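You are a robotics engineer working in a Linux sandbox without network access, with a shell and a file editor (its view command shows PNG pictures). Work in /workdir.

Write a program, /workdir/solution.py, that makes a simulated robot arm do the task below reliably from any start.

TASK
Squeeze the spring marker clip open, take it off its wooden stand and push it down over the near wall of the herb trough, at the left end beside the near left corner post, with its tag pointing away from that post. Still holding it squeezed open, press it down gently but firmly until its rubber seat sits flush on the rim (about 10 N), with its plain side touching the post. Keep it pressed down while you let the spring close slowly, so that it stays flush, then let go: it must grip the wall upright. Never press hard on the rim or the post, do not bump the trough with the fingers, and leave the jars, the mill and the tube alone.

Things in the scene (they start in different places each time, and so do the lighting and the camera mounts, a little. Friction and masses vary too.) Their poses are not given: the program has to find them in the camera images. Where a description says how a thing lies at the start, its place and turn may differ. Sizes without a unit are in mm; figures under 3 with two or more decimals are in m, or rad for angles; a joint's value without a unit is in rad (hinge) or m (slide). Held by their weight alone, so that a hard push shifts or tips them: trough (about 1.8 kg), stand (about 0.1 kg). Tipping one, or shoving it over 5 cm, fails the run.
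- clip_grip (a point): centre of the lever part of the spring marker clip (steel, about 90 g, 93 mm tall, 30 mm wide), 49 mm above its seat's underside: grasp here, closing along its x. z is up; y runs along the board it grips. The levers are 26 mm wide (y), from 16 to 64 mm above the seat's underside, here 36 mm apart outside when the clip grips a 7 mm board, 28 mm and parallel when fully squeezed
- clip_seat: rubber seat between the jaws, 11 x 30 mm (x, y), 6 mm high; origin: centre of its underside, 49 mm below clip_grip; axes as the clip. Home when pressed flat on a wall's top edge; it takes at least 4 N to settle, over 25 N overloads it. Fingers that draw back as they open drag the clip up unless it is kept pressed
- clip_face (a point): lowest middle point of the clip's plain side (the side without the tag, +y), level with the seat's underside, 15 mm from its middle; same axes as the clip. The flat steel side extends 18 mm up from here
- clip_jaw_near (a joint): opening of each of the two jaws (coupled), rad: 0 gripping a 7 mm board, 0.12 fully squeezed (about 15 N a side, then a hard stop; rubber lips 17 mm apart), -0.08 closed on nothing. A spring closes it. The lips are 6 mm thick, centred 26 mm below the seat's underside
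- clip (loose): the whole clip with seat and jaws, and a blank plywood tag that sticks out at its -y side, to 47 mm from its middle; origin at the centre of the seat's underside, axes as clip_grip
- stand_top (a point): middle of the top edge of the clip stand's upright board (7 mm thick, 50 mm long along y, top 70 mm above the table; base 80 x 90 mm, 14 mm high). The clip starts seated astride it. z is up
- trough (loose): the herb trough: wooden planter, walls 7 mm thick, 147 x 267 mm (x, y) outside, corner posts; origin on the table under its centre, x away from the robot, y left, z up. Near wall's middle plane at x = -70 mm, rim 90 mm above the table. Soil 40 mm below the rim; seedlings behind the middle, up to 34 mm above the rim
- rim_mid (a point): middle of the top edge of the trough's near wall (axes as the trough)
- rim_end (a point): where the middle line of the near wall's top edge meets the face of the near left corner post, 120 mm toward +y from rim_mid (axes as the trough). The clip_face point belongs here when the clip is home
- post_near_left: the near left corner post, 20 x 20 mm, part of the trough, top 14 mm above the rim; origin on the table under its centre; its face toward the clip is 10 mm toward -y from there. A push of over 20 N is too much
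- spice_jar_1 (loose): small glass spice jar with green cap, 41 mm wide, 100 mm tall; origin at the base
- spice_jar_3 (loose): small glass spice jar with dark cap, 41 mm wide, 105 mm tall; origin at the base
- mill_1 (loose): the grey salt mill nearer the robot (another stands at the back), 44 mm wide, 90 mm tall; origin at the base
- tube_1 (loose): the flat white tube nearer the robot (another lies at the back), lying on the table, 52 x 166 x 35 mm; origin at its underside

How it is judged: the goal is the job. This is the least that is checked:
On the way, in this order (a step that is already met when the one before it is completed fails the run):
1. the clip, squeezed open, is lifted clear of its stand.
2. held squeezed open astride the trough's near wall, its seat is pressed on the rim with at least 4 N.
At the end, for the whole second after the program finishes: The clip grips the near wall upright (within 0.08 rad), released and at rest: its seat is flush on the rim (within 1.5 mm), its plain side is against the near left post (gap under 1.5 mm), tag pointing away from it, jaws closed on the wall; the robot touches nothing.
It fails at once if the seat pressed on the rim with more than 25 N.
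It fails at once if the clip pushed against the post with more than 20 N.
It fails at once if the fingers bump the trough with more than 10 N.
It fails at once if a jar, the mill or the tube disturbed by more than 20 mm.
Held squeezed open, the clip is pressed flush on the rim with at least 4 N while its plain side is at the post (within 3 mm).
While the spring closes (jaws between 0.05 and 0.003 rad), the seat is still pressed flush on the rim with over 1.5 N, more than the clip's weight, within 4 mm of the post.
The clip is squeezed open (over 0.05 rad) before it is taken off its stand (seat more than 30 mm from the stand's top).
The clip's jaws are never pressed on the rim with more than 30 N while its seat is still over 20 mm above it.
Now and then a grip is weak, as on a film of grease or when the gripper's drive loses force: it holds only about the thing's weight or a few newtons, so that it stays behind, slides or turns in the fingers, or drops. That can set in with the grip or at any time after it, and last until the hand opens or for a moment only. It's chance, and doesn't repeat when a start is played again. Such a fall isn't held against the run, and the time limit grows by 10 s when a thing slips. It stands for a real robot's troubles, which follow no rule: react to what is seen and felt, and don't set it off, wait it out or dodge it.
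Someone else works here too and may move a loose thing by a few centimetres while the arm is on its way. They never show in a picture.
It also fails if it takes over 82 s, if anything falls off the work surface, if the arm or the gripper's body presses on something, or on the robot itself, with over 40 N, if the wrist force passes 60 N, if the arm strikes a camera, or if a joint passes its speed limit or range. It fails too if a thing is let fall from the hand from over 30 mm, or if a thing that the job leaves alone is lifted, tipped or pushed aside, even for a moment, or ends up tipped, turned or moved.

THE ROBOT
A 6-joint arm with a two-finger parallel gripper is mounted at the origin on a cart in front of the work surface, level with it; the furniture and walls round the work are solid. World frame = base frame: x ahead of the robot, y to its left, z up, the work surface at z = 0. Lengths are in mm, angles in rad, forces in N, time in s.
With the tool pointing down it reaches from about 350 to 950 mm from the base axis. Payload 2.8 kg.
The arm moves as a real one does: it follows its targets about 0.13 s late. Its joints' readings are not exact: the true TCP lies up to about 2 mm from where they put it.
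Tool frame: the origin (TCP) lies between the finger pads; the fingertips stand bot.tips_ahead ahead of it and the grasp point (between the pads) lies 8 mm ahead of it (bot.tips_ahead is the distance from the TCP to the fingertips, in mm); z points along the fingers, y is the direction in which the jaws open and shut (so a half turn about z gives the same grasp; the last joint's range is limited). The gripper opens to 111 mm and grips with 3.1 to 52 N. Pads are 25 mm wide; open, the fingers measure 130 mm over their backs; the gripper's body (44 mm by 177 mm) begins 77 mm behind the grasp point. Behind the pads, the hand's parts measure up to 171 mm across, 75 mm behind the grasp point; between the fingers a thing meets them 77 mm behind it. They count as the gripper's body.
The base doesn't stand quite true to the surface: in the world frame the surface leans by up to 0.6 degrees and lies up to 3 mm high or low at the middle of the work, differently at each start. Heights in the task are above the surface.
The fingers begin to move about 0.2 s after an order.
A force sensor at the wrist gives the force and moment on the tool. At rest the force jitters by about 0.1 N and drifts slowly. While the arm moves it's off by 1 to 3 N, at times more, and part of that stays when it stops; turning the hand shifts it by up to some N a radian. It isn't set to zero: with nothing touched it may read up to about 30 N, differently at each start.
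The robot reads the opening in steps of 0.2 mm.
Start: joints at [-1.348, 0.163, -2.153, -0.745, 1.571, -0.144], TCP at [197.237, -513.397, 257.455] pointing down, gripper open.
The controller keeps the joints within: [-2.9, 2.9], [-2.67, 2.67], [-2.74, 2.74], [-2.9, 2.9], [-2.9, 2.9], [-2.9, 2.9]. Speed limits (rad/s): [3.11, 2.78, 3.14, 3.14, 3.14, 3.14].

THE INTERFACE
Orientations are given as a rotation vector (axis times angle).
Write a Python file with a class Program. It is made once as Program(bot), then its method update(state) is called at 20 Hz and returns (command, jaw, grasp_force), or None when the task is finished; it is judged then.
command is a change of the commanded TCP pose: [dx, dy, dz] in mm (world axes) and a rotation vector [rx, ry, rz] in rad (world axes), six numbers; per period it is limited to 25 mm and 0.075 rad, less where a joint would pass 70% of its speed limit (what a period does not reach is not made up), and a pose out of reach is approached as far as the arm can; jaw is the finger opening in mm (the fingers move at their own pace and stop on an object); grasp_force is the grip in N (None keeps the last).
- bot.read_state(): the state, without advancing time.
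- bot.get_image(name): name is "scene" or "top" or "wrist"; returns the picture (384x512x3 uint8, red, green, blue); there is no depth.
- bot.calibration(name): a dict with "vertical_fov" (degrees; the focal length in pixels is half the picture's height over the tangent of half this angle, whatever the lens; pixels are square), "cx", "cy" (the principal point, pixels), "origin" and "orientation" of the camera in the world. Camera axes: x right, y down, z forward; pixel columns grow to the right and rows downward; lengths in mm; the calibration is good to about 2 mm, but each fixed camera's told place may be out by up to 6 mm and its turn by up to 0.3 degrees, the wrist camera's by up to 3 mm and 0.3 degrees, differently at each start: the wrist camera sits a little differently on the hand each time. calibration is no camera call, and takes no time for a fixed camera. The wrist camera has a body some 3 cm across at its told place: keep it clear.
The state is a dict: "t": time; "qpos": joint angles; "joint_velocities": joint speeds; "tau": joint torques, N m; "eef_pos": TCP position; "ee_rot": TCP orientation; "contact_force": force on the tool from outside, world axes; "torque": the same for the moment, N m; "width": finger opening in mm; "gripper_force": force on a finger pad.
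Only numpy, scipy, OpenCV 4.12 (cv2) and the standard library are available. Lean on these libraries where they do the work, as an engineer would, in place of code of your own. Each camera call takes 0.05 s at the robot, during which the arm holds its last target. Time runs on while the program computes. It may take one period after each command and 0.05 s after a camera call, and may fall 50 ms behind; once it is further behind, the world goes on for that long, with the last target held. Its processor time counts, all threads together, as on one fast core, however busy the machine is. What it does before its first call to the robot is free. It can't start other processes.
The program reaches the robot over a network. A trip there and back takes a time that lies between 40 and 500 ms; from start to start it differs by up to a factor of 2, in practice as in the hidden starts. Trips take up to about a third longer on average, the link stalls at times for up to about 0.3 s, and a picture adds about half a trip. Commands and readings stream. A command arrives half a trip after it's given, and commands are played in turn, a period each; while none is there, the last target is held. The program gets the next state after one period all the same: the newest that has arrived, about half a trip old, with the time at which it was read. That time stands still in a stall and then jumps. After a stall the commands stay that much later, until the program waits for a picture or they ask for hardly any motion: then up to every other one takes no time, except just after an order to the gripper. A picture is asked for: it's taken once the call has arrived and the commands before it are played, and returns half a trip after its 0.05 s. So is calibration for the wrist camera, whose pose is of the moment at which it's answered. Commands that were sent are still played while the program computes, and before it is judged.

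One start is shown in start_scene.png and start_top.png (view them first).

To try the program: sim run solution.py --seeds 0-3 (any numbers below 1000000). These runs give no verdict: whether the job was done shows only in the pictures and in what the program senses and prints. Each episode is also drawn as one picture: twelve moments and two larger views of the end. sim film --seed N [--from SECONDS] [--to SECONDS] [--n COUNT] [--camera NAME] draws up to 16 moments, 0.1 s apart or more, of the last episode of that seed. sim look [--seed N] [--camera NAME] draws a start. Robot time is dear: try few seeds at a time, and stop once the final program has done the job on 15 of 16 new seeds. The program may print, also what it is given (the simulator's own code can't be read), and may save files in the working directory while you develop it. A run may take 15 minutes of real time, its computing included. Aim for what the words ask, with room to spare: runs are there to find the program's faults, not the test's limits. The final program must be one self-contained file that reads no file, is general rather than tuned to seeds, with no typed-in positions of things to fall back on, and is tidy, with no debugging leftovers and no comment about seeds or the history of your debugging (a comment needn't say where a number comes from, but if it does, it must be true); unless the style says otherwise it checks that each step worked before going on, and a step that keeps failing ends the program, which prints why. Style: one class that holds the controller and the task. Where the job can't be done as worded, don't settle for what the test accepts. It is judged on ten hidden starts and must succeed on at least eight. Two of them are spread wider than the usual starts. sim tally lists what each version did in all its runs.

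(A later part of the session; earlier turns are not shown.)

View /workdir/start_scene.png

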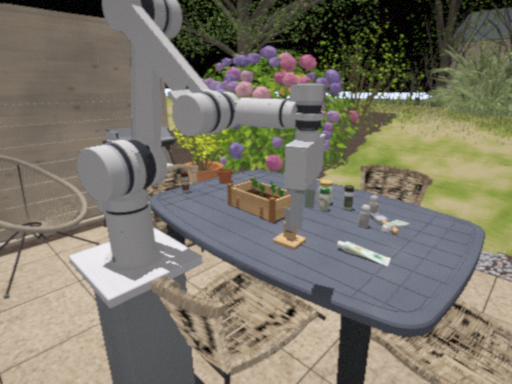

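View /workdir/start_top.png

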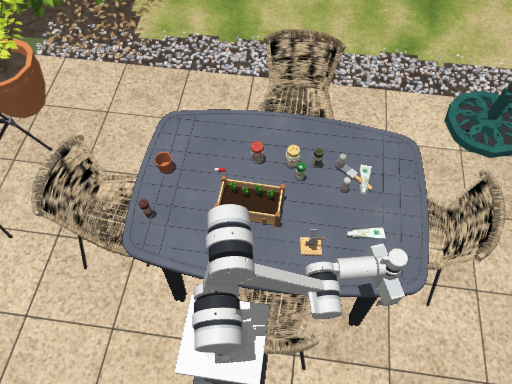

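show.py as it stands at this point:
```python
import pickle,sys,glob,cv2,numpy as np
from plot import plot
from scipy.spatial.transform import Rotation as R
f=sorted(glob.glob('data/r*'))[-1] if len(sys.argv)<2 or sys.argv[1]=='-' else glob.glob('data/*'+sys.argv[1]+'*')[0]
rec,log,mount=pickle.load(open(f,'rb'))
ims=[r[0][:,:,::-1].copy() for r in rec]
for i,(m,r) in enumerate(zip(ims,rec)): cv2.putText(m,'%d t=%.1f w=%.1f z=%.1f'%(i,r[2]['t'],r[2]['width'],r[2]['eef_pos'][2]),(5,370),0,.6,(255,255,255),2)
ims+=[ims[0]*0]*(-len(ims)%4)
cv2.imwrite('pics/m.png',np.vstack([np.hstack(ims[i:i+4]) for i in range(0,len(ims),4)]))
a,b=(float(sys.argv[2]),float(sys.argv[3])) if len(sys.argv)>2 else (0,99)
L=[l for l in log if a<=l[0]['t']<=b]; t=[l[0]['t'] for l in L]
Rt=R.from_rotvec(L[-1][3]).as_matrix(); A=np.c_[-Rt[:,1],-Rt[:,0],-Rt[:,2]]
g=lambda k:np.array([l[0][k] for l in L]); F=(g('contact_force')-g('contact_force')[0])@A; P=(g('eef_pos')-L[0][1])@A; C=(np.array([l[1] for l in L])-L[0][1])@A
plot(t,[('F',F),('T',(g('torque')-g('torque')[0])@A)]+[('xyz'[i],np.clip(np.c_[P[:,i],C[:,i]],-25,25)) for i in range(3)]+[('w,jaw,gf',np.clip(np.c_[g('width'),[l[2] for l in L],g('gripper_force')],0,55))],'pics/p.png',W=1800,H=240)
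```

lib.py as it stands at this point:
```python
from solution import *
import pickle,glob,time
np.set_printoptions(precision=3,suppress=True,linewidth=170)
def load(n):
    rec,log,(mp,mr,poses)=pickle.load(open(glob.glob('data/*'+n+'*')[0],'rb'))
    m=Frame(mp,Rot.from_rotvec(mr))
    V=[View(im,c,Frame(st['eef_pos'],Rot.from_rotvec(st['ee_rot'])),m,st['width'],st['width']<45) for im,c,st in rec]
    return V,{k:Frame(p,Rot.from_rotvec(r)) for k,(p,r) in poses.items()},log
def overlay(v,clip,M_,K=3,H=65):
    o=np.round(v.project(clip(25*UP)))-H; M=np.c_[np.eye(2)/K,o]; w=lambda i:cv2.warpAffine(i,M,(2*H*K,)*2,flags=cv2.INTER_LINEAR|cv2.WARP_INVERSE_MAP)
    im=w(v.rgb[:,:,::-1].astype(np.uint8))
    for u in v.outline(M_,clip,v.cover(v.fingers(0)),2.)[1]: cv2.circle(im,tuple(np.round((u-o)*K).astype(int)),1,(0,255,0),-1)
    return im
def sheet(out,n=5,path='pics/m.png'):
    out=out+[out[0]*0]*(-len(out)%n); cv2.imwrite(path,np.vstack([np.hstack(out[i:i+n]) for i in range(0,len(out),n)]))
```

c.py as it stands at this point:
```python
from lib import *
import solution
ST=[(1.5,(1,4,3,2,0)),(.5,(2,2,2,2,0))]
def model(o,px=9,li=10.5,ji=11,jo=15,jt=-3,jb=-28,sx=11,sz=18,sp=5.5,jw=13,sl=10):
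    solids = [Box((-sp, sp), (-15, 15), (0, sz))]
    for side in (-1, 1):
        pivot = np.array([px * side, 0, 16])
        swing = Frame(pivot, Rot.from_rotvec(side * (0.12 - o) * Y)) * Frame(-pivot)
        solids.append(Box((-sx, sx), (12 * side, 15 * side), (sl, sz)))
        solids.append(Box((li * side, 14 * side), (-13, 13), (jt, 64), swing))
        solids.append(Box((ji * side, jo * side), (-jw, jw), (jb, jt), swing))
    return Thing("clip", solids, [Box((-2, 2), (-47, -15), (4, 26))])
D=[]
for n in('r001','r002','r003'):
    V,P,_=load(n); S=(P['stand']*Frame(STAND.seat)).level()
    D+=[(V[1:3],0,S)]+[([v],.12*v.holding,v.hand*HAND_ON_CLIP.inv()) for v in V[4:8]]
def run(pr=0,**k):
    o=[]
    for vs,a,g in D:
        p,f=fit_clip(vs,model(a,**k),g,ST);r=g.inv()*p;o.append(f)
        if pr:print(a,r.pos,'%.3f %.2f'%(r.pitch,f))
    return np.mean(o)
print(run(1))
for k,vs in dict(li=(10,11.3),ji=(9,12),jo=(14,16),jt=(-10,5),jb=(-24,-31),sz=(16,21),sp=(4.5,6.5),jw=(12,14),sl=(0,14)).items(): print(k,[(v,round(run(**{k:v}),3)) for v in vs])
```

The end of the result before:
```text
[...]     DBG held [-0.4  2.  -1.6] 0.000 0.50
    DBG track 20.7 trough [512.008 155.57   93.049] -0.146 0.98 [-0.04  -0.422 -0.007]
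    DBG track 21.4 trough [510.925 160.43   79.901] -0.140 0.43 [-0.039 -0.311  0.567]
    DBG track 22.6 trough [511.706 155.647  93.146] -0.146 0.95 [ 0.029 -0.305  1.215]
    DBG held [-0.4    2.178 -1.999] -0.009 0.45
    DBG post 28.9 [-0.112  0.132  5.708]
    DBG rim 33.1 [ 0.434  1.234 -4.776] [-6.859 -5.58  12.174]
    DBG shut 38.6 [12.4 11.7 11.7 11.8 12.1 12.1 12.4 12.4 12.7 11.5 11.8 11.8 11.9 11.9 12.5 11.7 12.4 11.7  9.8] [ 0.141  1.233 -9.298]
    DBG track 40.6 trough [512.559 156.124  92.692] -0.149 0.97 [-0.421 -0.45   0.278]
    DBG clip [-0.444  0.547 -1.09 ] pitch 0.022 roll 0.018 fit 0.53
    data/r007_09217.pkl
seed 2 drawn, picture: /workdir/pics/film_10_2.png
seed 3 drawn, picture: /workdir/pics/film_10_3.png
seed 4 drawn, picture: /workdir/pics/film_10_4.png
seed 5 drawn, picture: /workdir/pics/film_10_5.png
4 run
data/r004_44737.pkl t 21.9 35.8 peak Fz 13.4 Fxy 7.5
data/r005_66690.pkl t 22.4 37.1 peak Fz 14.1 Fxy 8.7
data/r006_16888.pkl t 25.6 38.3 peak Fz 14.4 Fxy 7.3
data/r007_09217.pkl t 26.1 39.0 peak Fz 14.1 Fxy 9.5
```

```bash
cd /workdir; python3 show.py r006 18.5 33; cat > c.py <<'E'
from lib import *
V,P,_=load('r007');out=[]
for v in V[6:9]:
    p,q=v.locate(TROUGH,P['trough']);print(p(TROUGH.seat),q)
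    im=cv2.resize(v.rgb[:310,60:380,::-1].astype(np.uint8),None,fx=2,fy=2); g=cv2.resize(cv2.cvtColor((v.warm[:310,60:380]*127+128).astype(np.uint8),8),None,fx=2,fy=2)
    for u in v.outline(TROUGH,p,v.hidden,4.)[1]: cv2.circle(im,tuple(np.round((u-[60,0]+.25)*2).astype(int)),1,(0,255,0),-1)
    out.append(np.vstack([im,g]))
sheet(out,3)
E
python3 c.py
```

View /workdir/pics/m.png

View /workdir/pics/p.png

```text
[511.879 155.666  92.93 ] 0.9896907216494846
[511.619 155.534  92.368] 0.9666666666666667
[511.949 155.534  93.061] 0.9662921348314607
```

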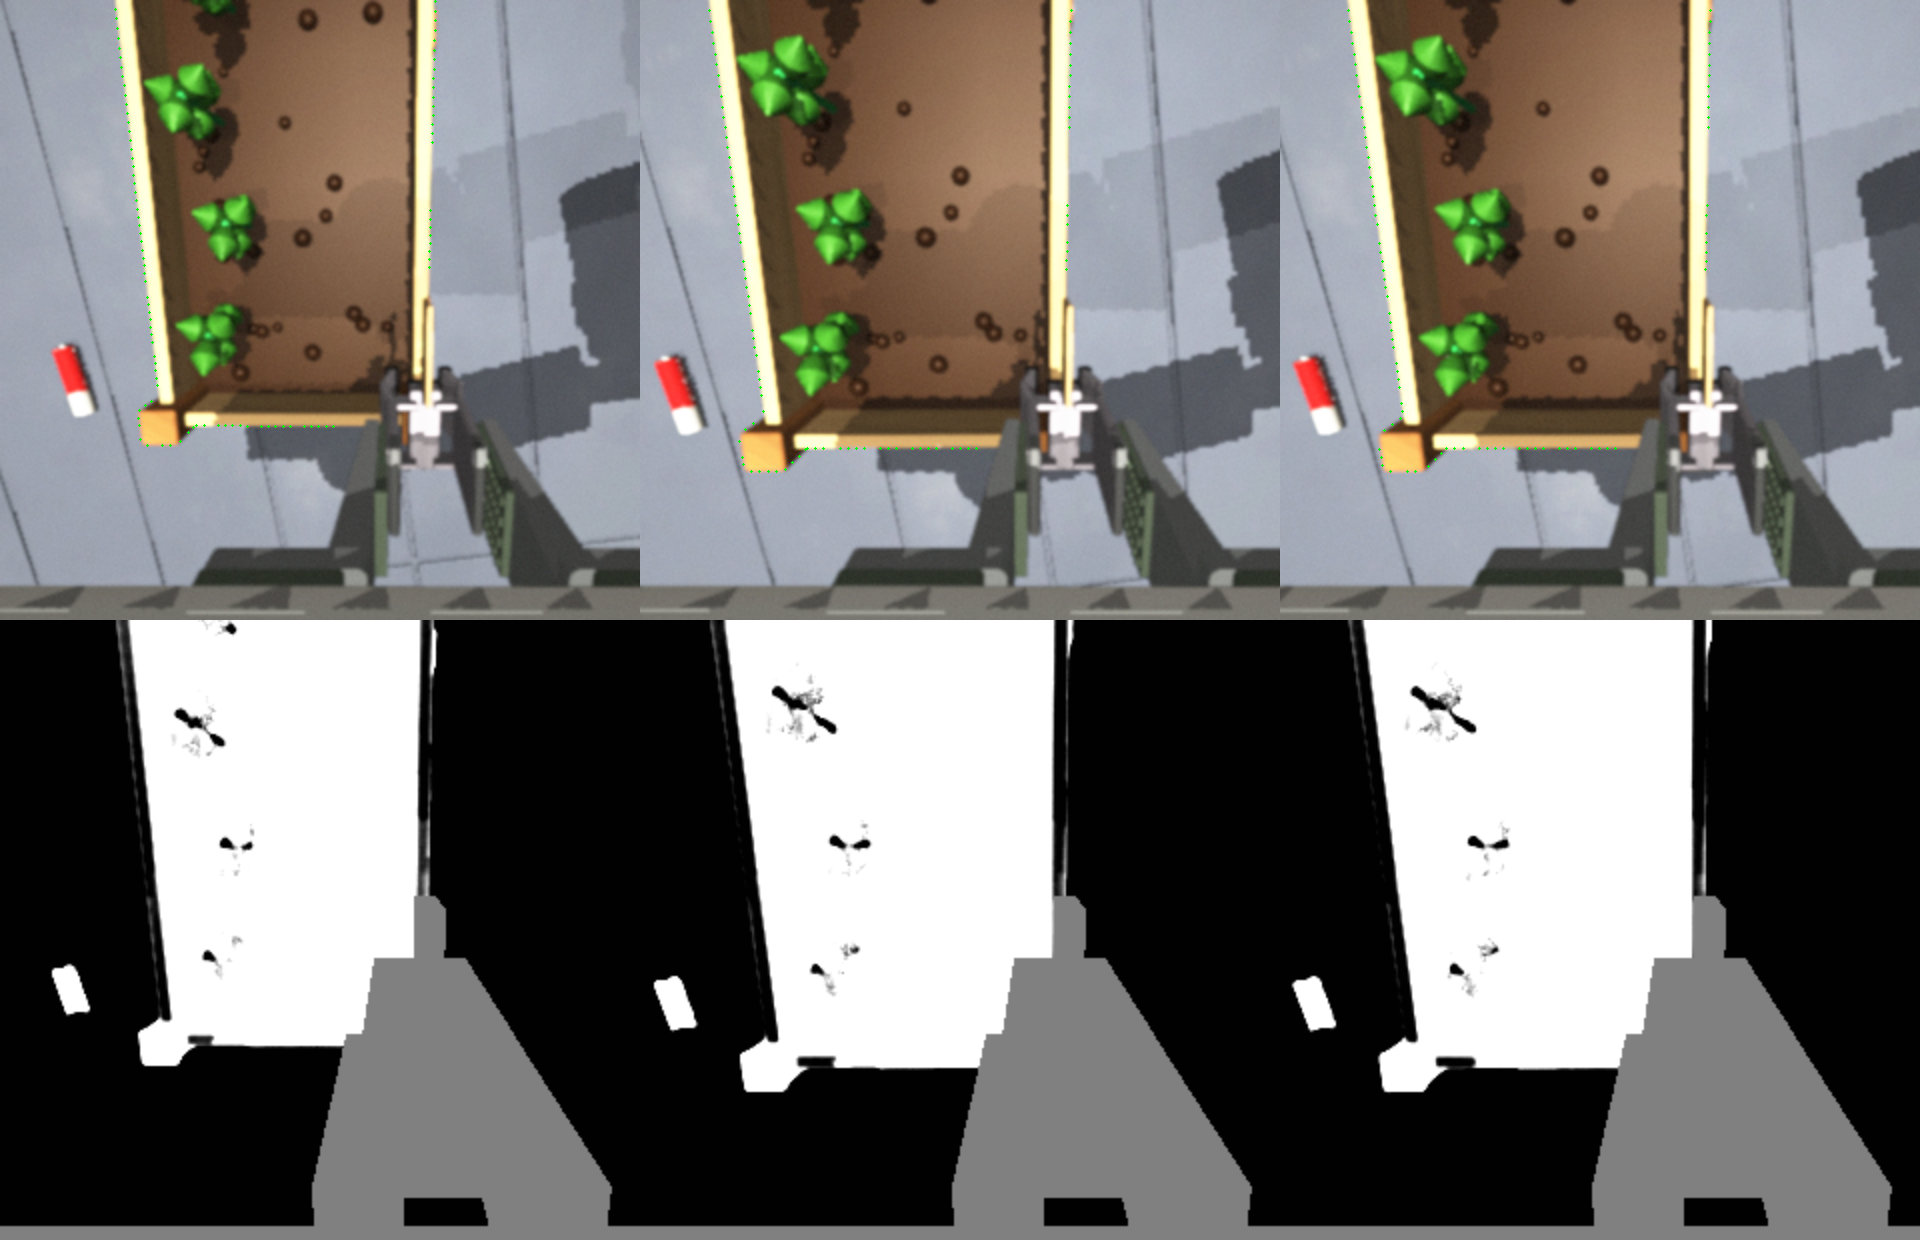

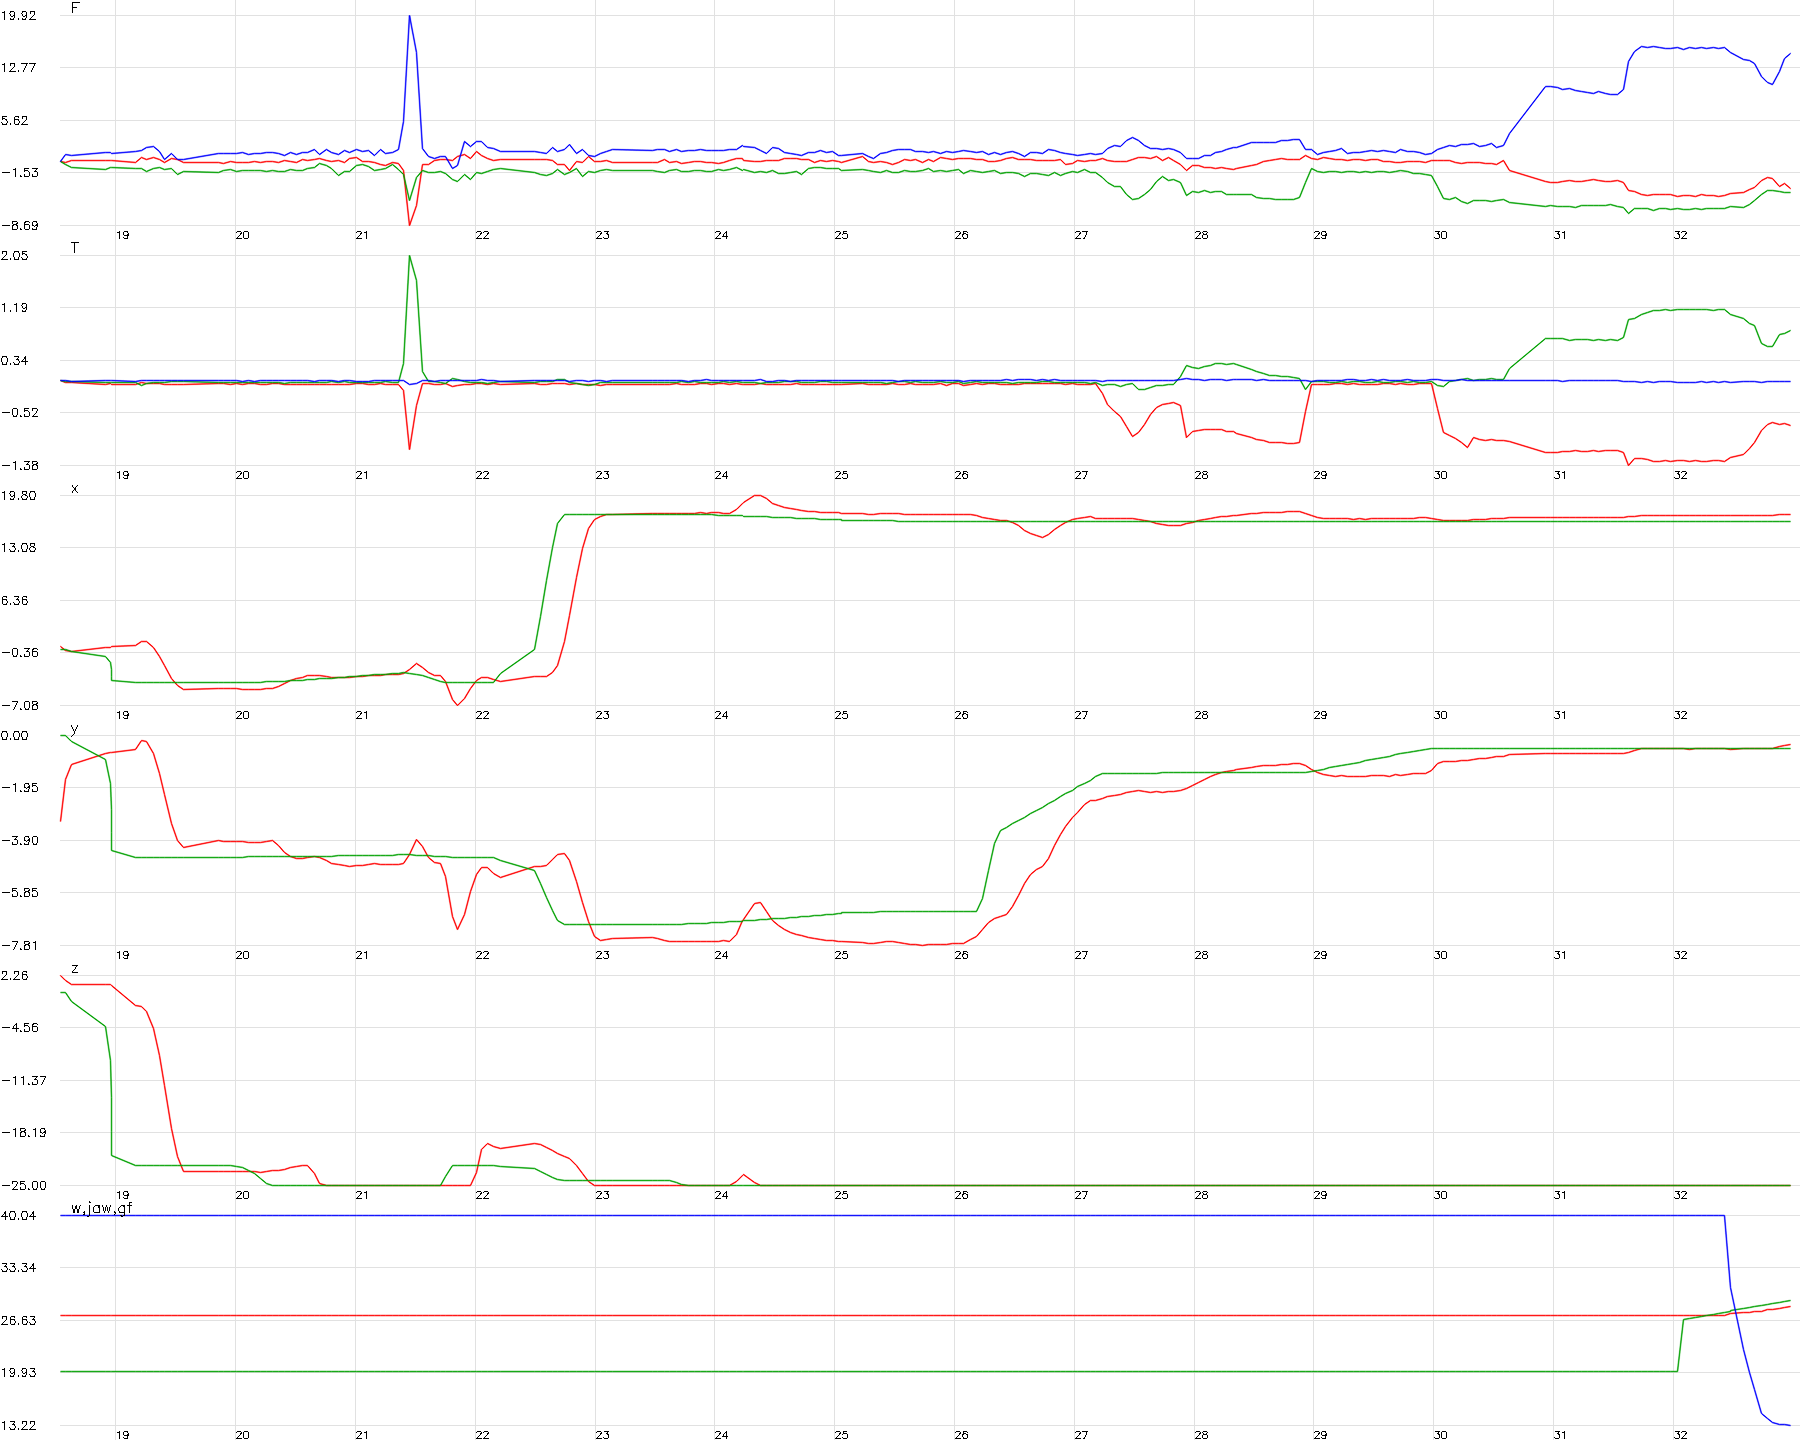

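```bash
cd /workdir; python3 show.py r004 10.7 16.3
```

View /workdir/pics/p.png

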